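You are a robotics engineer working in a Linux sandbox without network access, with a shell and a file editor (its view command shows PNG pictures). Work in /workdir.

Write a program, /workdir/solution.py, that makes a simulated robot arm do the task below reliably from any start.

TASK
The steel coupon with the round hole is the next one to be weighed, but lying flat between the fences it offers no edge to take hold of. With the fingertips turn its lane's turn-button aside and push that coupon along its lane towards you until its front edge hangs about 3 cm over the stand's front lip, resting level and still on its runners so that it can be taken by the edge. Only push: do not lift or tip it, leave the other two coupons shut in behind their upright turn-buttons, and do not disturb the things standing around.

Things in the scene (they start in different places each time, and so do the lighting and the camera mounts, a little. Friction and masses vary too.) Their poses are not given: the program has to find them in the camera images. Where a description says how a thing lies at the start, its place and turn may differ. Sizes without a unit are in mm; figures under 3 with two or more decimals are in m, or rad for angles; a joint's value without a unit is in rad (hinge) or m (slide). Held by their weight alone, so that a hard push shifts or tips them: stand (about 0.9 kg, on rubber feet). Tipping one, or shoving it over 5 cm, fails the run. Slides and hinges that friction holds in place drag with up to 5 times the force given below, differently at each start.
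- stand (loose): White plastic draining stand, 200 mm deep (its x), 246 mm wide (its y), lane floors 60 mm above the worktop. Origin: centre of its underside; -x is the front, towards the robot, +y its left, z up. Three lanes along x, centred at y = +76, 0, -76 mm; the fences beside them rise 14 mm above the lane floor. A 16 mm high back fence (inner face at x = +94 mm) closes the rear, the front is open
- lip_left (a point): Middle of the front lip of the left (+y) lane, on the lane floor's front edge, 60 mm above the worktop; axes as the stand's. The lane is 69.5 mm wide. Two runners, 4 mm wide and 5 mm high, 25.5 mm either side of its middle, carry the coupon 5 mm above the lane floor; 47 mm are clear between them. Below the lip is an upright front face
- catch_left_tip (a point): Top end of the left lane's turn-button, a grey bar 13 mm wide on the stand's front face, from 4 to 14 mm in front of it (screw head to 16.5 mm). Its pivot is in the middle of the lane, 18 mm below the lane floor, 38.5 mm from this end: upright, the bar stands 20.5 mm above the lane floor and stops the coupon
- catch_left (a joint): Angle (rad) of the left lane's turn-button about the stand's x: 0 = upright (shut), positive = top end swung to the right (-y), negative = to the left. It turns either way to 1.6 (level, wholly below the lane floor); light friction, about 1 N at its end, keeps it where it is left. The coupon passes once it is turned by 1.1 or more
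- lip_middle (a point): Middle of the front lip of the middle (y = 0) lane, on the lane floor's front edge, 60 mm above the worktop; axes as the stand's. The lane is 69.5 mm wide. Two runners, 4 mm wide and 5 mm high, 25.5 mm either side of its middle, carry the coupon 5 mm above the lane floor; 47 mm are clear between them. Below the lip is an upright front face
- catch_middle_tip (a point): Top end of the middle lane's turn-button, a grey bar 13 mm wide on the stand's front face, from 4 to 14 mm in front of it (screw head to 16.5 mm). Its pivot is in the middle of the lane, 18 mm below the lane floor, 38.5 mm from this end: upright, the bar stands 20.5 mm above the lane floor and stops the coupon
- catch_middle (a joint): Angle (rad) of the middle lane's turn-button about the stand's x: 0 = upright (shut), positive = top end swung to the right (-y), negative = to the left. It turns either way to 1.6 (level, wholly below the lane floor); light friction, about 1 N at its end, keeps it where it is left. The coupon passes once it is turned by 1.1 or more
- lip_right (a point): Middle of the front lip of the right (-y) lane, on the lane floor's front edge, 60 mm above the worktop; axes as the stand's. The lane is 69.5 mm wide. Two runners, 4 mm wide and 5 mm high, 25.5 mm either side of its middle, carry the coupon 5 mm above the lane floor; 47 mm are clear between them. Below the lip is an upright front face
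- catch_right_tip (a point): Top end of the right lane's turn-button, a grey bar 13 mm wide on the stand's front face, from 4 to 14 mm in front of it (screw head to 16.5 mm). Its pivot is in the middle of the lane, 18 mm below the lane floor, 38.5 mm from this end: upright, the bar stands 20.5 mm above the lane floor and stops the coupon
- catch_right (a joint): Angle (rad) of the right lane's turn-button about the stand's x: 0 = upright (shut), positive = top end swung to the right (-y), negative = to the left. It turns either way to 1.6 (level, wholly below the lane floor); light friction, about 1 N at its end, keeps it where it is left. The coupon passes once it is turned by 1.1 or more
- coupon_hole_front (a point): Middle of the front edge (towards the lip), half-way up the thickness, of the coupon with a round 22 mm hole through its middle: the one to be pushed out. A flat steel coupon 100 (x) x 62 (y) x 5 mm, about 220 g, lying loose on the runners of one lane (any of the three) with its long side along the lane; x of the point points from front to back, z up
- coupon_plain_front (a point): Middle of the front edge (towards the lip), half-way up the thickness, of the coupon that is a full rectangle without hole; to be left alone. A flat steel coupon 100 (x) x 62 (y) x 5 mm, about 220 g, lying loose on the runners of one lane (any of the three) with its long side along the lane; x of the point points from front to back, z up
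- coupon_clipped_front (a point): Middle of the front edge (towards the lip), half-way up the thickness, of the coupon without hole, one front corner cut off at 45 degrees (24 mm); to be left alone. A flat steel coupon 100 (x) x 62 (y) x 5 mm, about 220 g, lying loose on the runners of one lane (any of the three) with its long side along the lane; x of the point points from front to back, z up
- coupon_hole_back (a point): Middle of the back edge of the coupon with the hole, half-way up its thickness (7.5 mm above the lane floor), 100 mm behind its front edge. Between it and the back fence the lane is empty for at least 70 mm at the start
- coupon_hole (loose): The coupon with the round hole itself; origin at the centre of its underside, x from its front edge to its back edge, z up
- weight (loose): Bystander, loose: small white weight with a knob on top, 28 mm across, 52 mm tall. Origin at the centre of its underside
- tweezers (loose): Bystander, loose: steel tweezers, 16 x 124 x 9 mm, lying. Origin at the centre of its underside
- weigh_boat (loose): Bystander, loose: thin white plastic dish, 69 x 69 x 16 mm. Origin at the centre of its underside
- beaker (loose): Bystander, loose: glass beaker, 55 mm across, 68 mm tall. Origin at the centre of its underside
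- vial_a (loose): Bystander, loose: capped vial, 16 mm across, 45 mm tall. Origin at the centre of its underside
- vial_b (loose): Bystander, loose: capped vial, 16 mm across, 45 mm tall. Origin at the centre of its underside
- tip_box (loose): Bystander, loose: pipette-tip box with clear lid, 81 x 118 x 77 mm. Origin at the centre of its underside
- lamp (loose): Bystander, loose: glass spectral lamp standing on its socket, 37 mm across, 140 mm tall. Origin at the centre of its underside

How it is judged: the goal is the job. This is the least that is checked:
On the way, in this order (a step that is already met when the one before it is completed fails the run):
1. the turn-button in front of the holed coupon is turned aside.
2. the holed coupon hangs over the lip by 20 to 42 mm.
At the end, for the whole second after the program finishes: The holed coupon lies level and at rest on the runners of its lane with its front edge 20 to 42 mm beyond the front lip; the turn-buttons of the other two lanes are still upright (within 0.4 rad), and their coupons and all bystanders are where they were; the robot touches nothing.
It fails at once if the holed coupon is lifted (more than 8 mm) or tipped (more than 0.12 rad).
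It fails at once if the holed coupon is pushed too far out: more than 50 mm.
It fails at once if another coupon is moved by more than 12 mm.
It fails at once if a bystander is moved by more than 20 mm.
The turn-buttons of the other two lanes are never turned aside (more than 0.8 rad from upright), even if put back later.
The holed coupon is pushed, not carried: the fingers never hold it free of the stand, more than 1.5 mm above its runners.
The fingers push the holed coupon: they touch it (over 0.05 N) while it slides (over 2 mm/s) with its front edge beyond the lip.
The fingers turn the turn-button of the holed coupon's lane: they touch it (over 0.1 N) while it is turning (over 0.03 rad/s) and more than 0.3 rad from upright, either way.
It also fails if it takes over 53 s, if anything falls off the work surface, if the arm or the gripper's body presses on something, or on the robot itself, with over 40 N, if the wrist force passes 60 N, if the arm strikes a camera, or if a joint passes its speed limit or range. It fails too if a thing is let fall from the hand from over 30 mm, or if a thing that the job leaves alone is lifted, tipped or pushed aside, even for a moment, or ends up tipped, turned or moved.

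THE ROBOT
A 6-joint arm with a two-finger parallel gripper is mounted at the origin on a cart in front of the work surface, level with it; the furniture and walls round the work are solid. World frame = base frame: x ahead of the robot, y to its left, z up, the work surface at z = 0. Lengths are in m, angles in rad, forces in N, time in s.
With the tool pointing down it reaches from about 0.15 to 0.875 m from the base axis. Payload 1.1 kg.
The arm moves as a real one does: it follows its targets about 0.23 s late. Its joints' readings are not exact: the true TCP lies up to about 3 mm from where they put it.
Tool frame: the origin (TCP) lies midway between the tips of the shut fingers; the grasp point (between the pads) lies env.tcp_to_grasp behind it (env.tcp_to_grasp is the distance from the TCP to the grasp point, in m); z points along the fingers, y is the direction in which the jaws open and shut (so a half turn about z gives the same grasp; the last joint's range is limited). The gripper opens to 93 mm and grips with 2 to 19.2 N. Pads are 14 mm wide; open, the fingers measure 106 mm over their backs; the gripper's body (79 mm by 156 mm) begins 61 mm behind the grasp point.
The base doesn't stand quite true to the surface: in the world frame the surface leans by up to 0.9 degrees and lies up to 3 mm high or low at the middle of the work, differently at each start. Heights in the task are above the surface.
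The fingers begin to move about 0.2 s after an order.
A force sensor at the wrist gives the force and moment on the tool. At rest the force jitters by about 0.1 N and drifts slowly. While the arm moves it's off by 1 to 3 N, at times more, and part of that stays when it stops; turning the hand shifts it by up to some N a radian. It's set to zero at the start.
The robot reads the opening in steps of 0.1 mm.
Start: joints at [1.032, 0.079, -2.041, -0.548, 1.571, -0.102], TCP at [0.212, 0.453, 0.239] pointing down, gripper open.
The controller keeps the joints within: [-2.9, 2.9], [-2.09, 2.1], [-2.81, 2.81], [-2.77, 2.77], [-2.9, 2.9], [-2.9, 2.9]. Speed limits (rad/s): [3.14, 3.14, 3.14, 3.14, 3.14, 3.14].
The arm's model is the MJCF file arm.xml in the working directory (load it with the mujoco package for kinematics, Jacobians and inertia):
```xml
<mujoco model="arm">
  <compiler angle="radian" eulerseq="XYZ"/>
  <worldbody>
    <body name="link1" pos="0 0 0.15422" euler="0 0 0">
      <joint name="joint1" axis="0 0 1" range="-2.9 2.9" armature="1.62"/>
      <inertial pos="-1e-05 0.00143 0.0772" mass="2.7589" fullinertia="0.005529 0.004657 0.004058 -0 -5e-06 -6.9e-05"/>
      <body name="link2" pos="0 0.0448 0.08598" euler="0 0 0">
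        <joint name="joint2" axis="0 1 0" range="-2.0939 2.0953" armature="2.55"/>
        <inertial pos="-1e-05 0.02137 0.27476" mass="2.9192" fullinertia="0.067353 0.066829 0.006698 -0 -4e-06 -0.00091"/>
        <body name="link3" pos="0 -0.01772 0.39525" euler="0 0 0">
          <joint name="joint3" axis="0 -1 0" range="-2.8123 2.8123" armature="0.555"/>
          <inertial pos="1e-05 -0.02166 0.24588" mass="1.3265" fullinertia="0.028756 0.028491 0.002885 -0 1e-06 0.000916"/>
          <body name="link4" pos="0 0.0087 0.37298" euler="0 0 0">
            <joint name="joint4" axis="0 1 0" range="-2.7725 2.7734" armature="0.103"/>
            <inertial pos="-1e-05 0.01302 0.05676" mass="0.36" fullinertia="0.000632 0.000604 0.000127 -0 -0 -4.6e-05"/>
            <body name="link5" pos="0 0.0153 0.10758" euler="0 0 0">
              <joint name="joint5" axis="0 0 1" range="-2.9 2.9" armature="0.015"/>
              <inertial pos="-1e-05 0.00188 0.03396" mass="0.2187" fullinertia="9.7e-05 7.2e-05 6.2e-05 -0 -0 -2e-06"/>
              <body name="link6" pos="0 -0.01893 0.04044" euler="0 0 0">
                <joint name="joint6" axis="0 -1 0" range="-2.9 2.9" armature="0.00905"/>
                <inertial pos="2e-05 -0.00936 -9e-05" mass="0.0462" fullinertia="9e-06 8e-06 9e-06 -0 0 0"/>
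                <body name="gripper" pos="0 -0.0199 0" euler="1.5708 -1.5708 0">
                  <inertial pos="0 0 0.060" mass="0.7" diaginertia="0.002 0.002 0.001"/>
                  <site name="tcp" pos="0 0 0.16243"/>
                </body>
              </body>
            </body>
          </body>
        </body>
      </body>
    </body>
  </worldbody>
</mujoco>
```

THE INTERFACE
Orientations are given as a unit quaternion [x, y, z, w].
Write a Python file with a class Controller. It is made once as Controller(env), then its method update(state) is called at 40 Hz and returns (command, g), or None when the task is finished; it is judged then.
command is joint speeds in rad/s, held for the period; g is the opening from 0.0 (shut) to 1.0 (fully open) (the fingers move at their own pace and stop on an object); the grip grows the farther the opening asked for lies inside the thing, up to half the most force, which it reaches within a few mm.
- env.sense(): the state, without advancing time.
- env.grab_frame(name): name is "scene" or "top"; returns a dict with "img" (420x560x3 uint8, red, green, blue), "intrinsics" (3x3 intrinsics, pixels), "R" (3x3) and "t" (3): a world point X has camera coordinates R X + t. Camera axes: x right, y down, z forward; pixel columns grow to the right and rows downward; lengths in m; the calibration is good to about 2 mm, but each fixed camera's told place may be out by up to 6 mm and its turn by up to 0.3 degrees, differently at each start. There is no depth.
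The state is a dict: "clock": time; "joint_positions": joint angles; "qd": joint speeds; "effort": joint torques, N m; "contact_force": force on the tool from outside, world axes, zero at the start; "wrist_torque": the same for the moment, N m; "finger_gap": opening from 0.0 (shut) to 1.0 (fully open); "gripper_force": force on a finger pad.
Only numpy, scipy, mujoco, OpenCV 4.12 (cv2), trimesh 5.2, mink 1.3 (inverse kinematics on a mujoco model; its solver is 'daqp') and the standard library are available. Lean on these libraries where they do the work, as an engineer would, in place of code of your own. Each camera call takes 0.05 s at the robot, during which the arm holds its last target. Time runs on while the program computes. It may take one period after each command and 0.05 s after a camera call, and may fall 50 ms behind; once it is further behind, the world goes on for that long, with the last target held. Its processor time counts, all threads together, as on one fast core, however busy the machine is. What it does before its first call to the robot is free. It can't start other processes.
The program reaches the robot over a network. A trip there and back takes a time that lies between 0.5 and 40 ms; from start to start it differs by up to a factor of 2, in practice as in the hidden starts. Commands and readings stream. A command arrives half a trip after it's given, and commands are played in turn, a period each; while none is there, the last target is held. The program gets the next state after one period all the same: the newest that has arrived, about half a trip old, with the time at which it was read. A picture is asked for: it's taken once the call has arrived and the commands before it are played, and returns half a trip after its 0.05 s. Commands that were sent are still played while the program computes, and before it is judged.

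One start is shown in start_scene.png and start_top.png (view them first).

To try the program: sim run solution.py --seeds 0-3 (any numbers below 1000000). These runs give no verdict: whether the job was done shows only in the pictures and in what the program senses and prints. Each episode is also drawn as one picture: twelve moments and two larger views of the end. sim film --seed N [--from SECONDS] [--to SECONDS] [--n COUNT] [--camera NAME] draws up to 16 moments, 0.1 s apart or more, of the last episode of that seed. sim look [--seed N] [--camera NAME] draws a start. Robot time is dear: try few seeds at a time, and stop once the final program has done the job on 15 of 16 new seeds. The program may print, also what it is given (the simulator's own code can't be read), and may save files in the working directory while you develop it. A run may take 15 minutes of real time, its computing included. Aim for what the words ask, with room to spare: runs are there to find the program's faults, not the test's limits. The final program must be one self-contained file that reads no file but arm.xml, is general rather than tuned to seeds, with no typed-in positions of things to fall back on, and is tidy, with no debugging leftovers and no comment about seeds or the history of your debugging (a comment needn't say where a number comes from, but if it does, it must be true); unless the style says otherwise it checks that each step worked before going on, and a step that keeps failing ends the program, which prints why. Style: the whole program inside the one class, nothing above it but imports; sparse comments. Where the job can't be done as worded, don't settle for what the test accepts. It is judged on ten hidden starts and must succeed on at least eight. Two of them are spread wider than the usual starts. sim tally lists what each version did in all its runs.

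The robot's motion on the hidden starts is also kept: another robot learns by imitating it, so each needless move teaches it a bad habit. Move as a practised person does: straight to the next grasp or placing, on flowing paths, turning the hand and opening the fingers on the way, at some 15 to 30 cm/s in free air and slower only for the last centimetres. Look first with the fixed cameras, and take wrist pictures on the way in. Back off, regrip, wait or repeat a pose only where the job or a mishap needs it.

View /workdir/start_scene.png

View /workdir/start_top.png

```bash
cd /workdir; ls -la; sim --help; sim run --help; sim look --help; sim film --help; nproc
```

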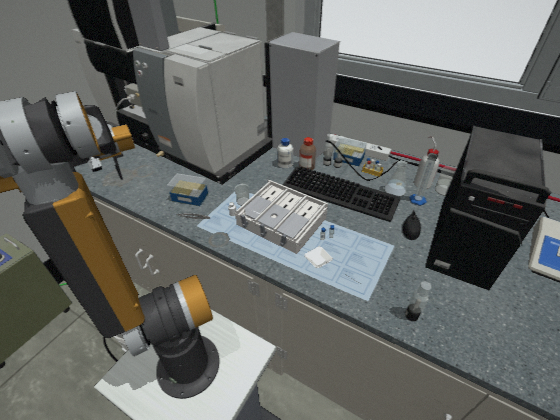

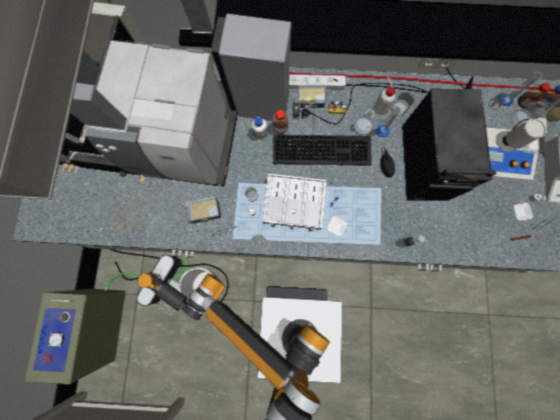

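```text
total 788
drwxr-xr-x  3 agent agent   4096 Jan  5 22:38 .
drwxr-xr-x 23 root  root    4096 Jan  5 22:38 ..
-rw-r--r--  1 agent agent   2072 Jan  1  1970 arm.xml
drwxr-xr-x  2 agent agent   4096 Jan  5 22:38 pics
-rw-r--r--  1 agent agent 407881 Jan  1  1970 start_scene.png
-rw-r--r--  1 agent agent 377275 Jan  1  1970 start_top.png
usage: sim [-h] {run,look,film,tally} ...

positional arguments:
  {run,look,film,tally}

options:
  -h, --help            show this help message and exit
usage: sim run [-h] [--seeds SEEDS] [--film] program

positional arguments:
  program

options:
  -h, --help     show this help message and exit
  --seeds SEEDS
  --film
usage: sim look [-h] [--seed SEED] [--camera CAMERA]

options:
  -h, --help       show this help message and exit
  --seed SEED
  --camera CAMERA
usage: sim film [-h] [--seed SEED] [--from START] [--to STOP] [--n N]
                [--camera CAMERA]

options:
  -h, --help       show this help message and exit
  --seed SEED
  --from START
  --to STOP
  --n N
  --camera CAMERA
4
```

```bash
cd /workdir; python -c "
import cv2,numpy as np
a=cv2.imread('start_scene.png')[160:280,205:355];b=cv2.imread('start_top.png')[150:250,235:355]
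a=cv2.resize(a,None,fx=6,fy=6,interpolation=cv2.INTER_CUBIC);b=cv2.resize(b,None,fx=7.2,fy=7.2,interpolation=cv2.INTER_CUBIC)
cv2.imwrite('z.png',np.hstack([a,b]))"; sim look --seed 1; sim tally; ls pics; pip list 2>/dev/null
```

View /workdir/z.png

```text
picture: /workdir/pics/look_1.png
no runs yet
look_1.png
```

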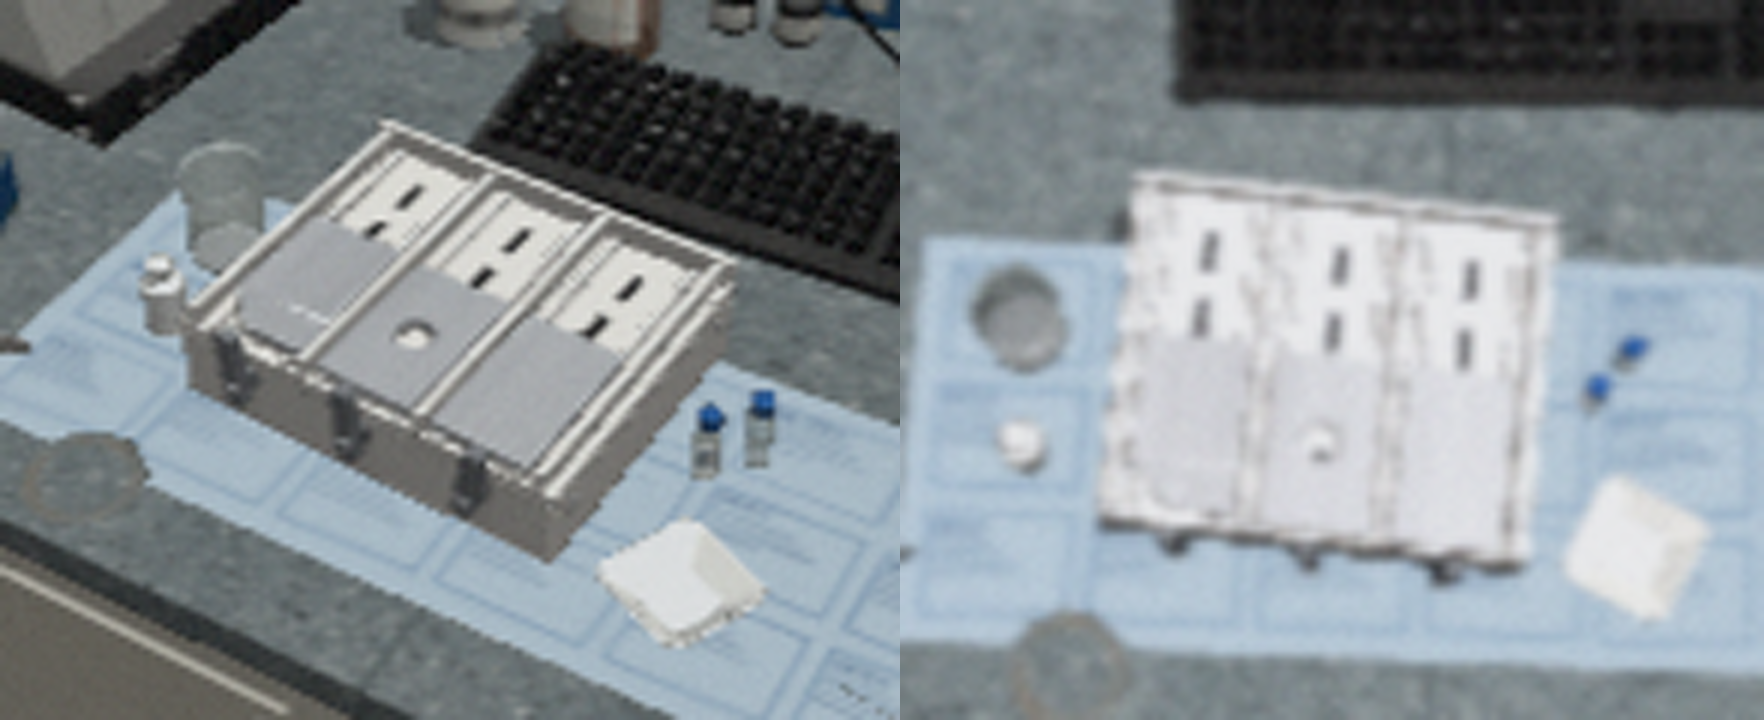

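View /workdir/pics/look_1.png

```bash
cd /workdir; mkdir -p data; cat > cap.py <<'E'
import numpy as np, pickle, time, os
class Controller:
    def __init__(s, env):
        d={'scene':[env.grab_frame('scene') for _ in range(3)],'top':[env.grab_frame('top') for _ in range(3)],'state':env.sense()}
        n='data/c%d.pkl'%time.time_ns()
        pickle.dump(d,open(n,'wb'))
        print(n, env.tcp_to_grasp)
    def update(s,state): return None
E
time sim run cap.py --seeds 0-11; ls data pics; sim tally
```

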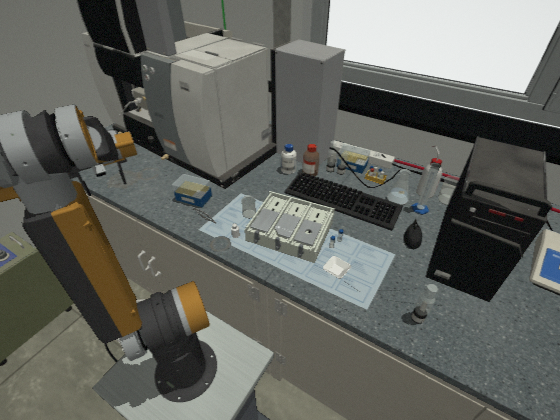

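```text
seed 0: ran (1.61 s)
  peaks (forces smoothed over 0.04 s; joint_speed as a share of its limit): {'wrist_N': 0.03, 'joint_speed': 0.0}
  printed:
    data/c1799215275351946168.pkl 0.0115
seed 1: ran (1.61 s)
  peaks (forces smoothed over 0.04 s; joint_speed as a share of its limit): {'wrist_N': 0.03, 'joint_speed': 0.0}
  printed:
    data/c1799215274115470156.pkl 0.0115
seed 2: ran (1.61 s)
  peaks (forces smoothed over 0.04 s; joint_speed as a share of its limit): {'wrist_N': 0.04, 'joint_speed': 0.0}
  printed:
    data/c1799215274884061031.pkl 0.0115
seed 3: ran (1.61 s)
  peaks (forces smoothed over 0.04 s; joint_speed as a share of its limit): {'wrist_N': 0.05, 'joint_speed': 0.0}
  printed:
    data/c1799215274827040286.pkl 0.0115
seed 4: ran (1.61 s)
  peaks (forces smoothed over 0.04 s; joint_speed as a share of its limit): {'wrist_N': 0.01, 'joint_speed': 0.0}
  printed:
    data/c1799215282638900837.pkl 0.0115
seed 5: ran (1.61 s)
  peaks (forces smoothed over 0.04 s; joint_speed as a share of its limit): {'wrist_N': 0.03, 'joint_speed': 0.0}
  printed:
    data/c1799215283238895431.pkl 0.0115
seed 6: ran (1.61 s)
  peaks (forces smoothed over 0.04 s; joint_speed as a share of its limit): {'wrist_N': 0.03, 'joint_speed': 0.0}
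  printed:
    data/c1799215283640802790.pkl 0.0115
seed 7: ran (1.61 s)
  peaks (forces smoothed over 0.04 s; joint_speed as a share of its limit): {'wrist_N': 0.05, 'joint_speed': 0.0}
  printed:
    data/c1799215284765115675.pkl 0.0115
seed 8: ran (1.61 s)
  peaks (forces smoothed over 0.04 s; joint_speed as a share of its limit): {'wrist_N': 0.02, 'joint_speed': 0.0}
  printed:
    data/c1799215292026514955.pkl 0.0115
seed 9: ran (1.61 s)
  peaks (forces smoothed over 0.04 s; joint_speed as a share of its limit): {'wrist_N': 0.04, 'joint_speed': 0.0}
  printed:
    data/c1799215293244538550.pkl 0.0115
seed 10: ran (1.61 s)
  peaks (forces smoothed over 0.04 s; joint_speed as a share of its limit): {'wrist_N': 0.03, 'joint_speed': 0.0}
  printed:
    data/c1799215292071192062.pkl 0.0115
seed 11: ran (1.61 s)
  peaks (forces smoothed over 0.04 s; joint_speed as a share of its limit): {'wrist_N': 0.04, 'joint_speed': 0.0}
  printed:
    data/c1799215295050923462.pkl 0.0115
12 run
data:
c1799215274115470156.pkl
c1799215274827040286.pkl
c1799215274884061031.pkl
c1799215275351946168.pkl
c1799215282638900837.pkl
c1799215283238895431.pkl
c1799215283640802790.pkl
c1799215284765115675.pkl
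c1799215292026514955.pkl
c1799215292071192062.pkl
c1799215293244538550.pkl
c1799215295050923462.pkl

pics:
look_1.png
version 1, cap.py: 12 runs, on seeds 0-11; peak wrist force 0 N, highest fall 0 mm, largest shift of a thing to be left alone 0 mm
The program as it stands hasn't run.

real	0m28.243s
user	0m0.031s
sys	0m0.005s
```

```bash
cd /workdir/data; i=0; for n in 275351946168 274115470156 274884061031 274827040286 282638900837 283238895431 283640802790 284765115675 292026514955 293244538550 292071192062 295050923462; do mv c1799215$n.pkl s$i.pkl; i=$((i+1)); done; cd ..; cat > v.py <<'E'
import cv2,numpy as np,pickle
np.set_printoptions(precision=4,suppress=True)
A=[];B=[]
for i in range(12):
    d=pickle.load(open(f'data/s{i}.pkl','rb'))
    for c,L in(('scene',A),('top',B)):
        f=d[c][0];K,R,t=f['intrinsics'],f['R'],f['t']
        if i<3:print(c,K.ravel(),-R.T@t,R[2], np.std(d[c][0]['img'].astype(float)-d[c][1]['img']))
        p=K@(R@[.52,.02,.05]+t);u,v=(p[:2]/p[2]).astype(int)
        L.append(cv2.resize(f['img'][v-55:v+55,u-75:u+75,::-1],None,fx=3.2,fy=3.2,interpolation=cv2.INTER_CUBIC))
print(d['state'])
for n,L in(('a',A),('b',B)):cv2.imwrite(n+'.png',np.vstack([np.hstack(L[k:k+4]) for k in(0,4,8)]))
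E
python v.py
```

View /workdir/a.png

View /workdir/b.png

```text
scene [337.4084   0.     277.81     0.     337.4084 206.5647   0.       0.
   1.    ] [-0.2    -0.4108  0.8332] [ 0.6318  0.4077 -0.6593] 3.0171530776025564
top [328.8201   0.     284.9304   0.     328.8201 199.469    0.       0.
   1.    ] [0.2746 0.079  1.3648] [ 0.2109  0.0062 -0.9775] 2.793389361161559
scene [337.4084   0.     277.81     0.     337.4084 206.5647   0.       0.
   1.    ] [-0.1736 -0.3847  0.8462] [ 0.6306  0.4024 -0.6637] 3.0949756242641735
top [328.8201   0.     284.9304   0.     328.8201 199.469    0.       0.
   1.    ] [0.2909 0.0808 1.3605] [ 0.175  -0.0075 -0.9845] 2.828654051288455
scene [337.4084   0.     277.81     0.     337.4084 206.5647   0.       0.
   1.    ] [-0.2071 -0.4128  0.8354] [ 0.6357  0.405  -0.6571] 3.1421888922028915
top [328.8201   0.     284.9304   0.     328.8201 199.469    0.       0.
   1.    ] [0.2566 0.0577 1.3849] [ 0.2087  0.0128 -0.9779] 2.7992207443436596
{'clock': 0.3083, 'joint_positions': array([ 1.0317,  0.0787, -2.0406, -0.5476,  1.5708, -0.1023]), 'qd': array([ 0.0018, -0.0024,  0.0006, -0.0003, -0.0023,  0.0014]), 'effort': array([  0.0659, -12.4558,   9.6163,  -1.6526,   0.0003,   0.0041]), 'contact_force': array([ 0.0091,  0.0113, -0.0493]), 'wrist_torque': array([ 0.0148,  0.0047, -0.0005]), 'gripper_force': 0.0, 'finger_gap': 1.0000644329896908}
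```

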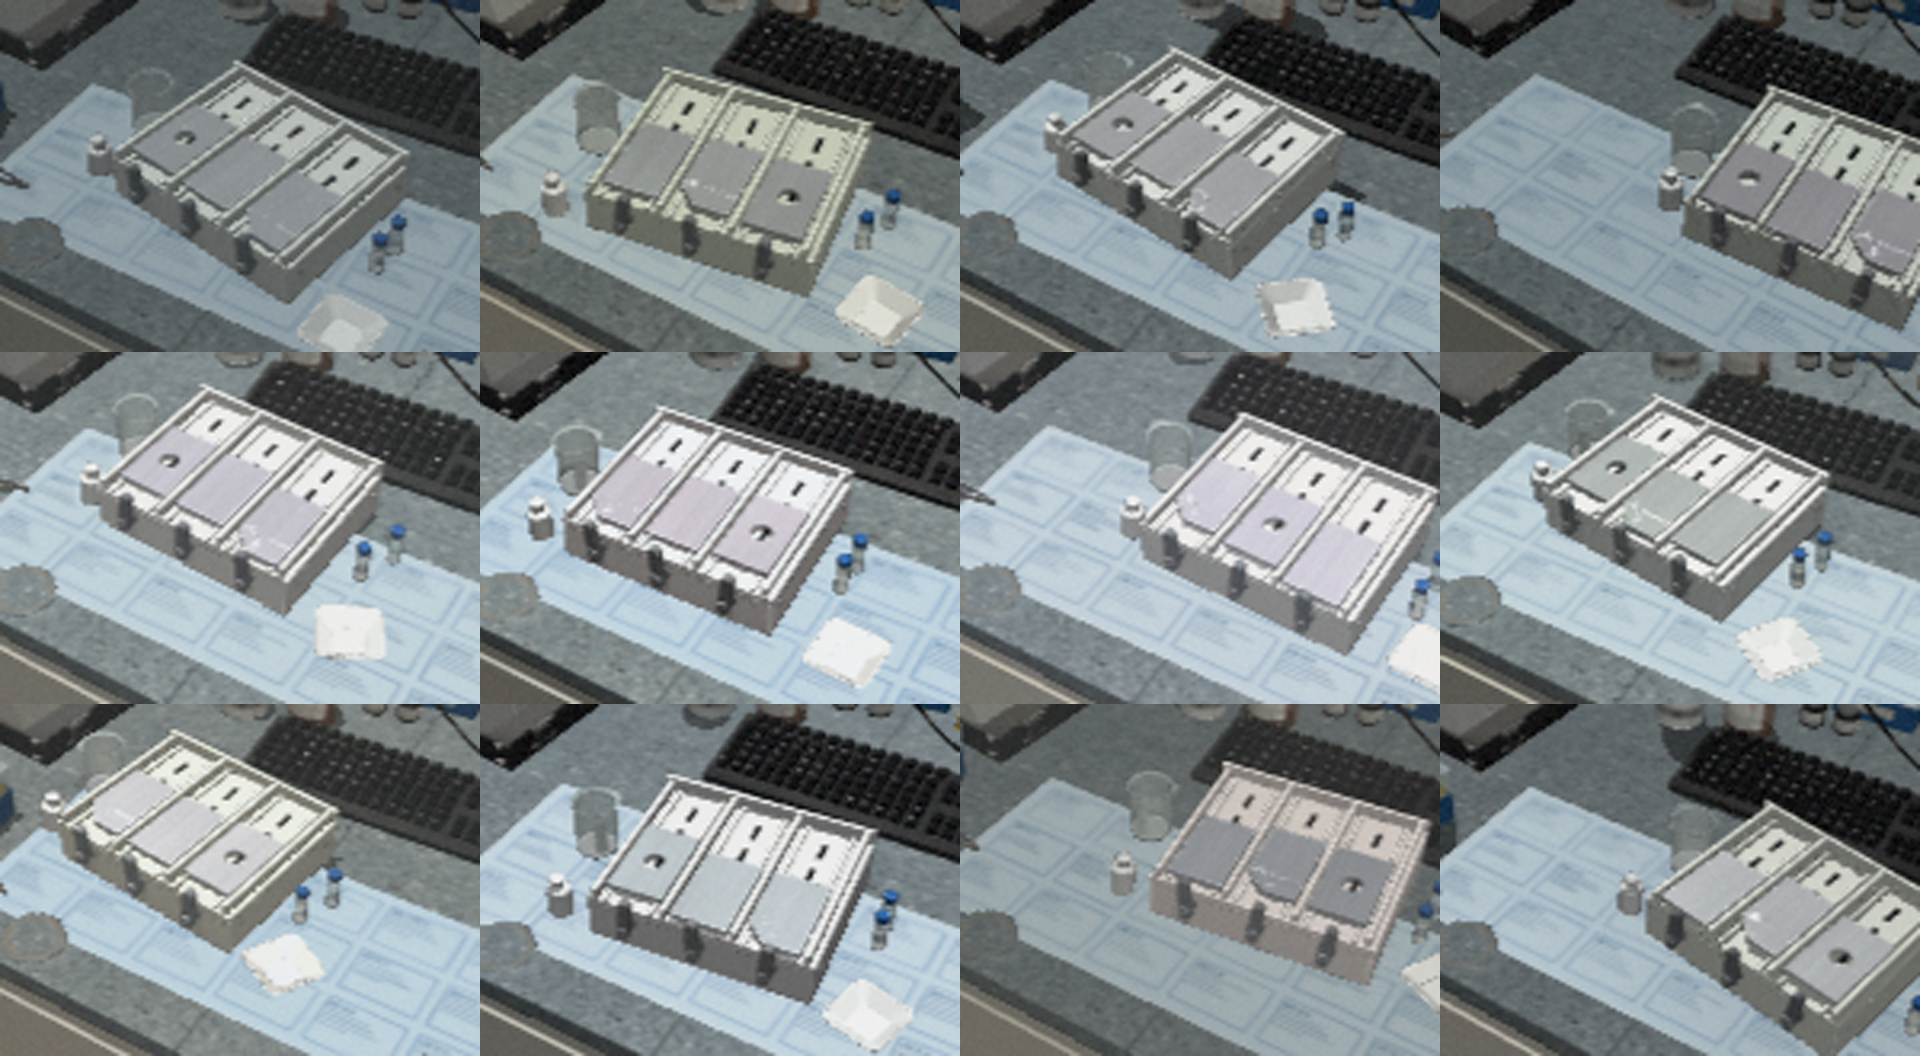

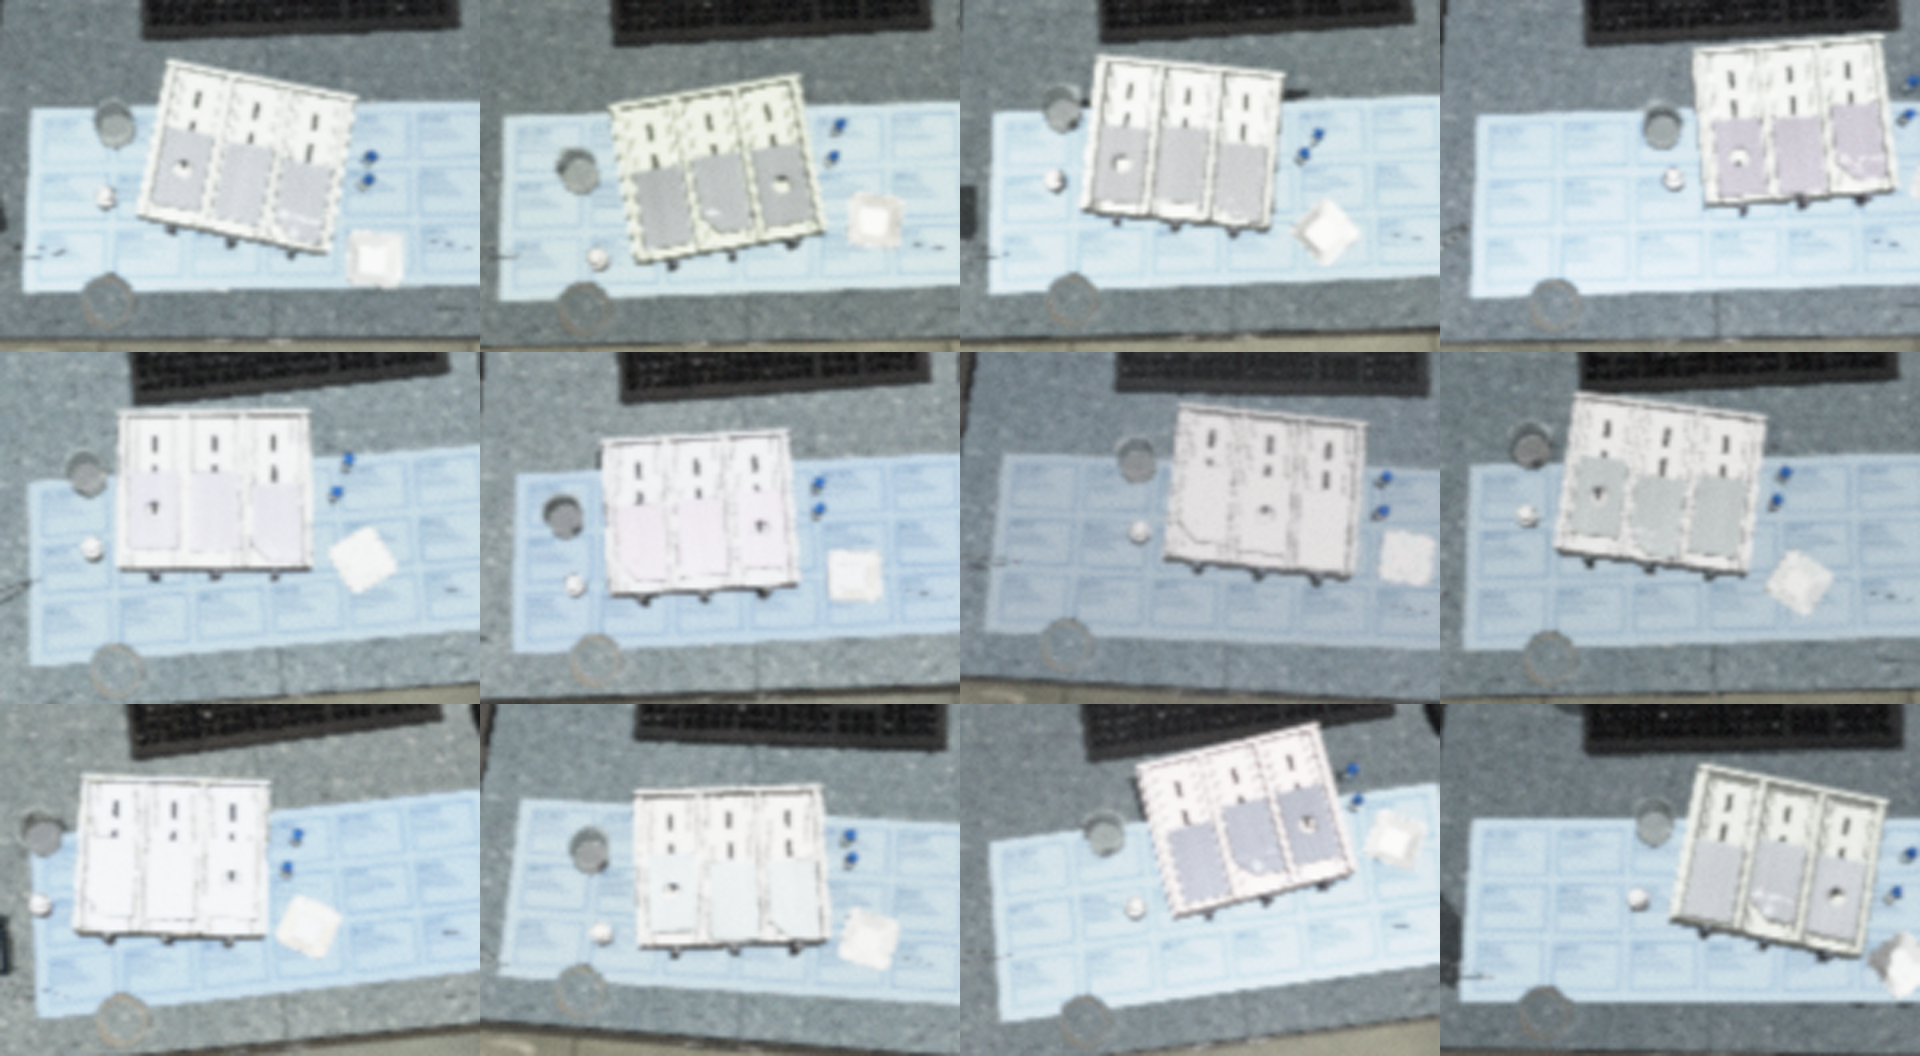

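```bash
cd /workdir; cat > p0.py <<'E'
import cv2,numpy as np,pickle,time
def proj(f,P):
    p=(P@f['R'].T+f['t'])@f['intrinsics'].T; return p[...,:2]/p[...,2:]
def samp(f,P):
    return cv2.remap(f['img'],proj(f,P).astype(np.float32),None,cv2.INTER_CUBIC)
def Rz(a): return np.array([[np.cos(a),-np.sin(a),0],[np.sin(a),np.cos(a),0],[0,0,1]])
def coarse(f):
    s=.004
    X,Y=np.meshgrid(np.arange(.15,.95,s),np.arange(-.55,.55,s),indexing='ij')
    im=samp(f,np.dstack([X,Y,X*0+.065]))[...,0]
    u,v=np.meshgrid(*[np.arange(-45,46)*s]*2,indexing='ij')
    best=(-1,)
    for a in np.radians(np.arange(-45,45.1,1)):
        x=u*np.cos(a)+v*np.sin(a);y=v*np.cos(a)-u*np.sin(a)
        d=np.maximum(abs(x)-.1,abs(y)-.123)
        T=np.clip(-d/.003,-1,1)*(abs(d)<.018)
        r=cv2.matchTemplate(im,T.astype(np.float32),cv2.TM_CCOEFF_NORMED)
        _,m,_,(j,i)=cv2.minMaxLoc(r)
        if m>best[0]:best=(m,X[i+45,0],Y[0,j+45],a)
    return best
if __name__=='__main__':
  acc=[]
  for i in range(12):
    d=pickle.load(open(f'data/s{i}.pkl','rb'));f=d['top'][0];f['img']=np.mean([g['img'] for g in d['top']],0).astype(np.float32)
    b=coarse(f);print(i,np.round(b,3))
    x,y=np.meshgrid(np.arange(.15,-.15,-.0004),np.arange(.15,-.15,-.0004),indexing='ij')
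    acc.append(samp(f,np.dstack([x,y,x*0+.06])@Rz(b[3]).T+[b[1],b[2],0]))
  a=np.mean(acc,0)[:750,:750,::-1].clip(0,255).astype(np.uint8).copy()
  for k in range(0,750,25):a[k,:12]=0;a[:12,k]=0
  d=pickle.load(open(f'data/s9.pkl','rb'));im=np.mean([g['img'] for g in d['scene']],0)
  u,v=proj(d['scene'][0],np.array([.52,0.02,.05])).astype(int)
  z=cv2.resize(im[v-35:v+45,u-50:u+60,::-1],(1031,750),interpolation=cv2.INTER_CUBIC).clip(0,255).astype(np.uint8)
  cv2.imwrite('z.png',np.hstack([a,z]))
E
python p0.py; sim look --seed 1 --camera foo
```

View /workdir/z.png

```text
0 [ 0.233  0.55   0.018 -0.192]
1 [ 0.225  0.474 -0.17   0.017]
2 [ 0.227  0.57   0.05  -0.14 ]
3 [ 0.242  0.598 -0.126  0.07 ]
4 [ 0.235  0.578  0.054 -0.07 ]
5 [0.257 0.546 0.05  0.035]
6 [ 0.228  0.582 -0.058 -0.052]
7 [ 0.264  0.586  0.05  -0.14 ]
8 [ 0.244  0.566  0.106 -0.122]
9 [0.243 0.546 0.014 0.105]
10 [ 0.268  0.602 -0.046  0.122]
11 [0.21  0.466 0.166 0.   ]
refused: cameras: scene, top
```

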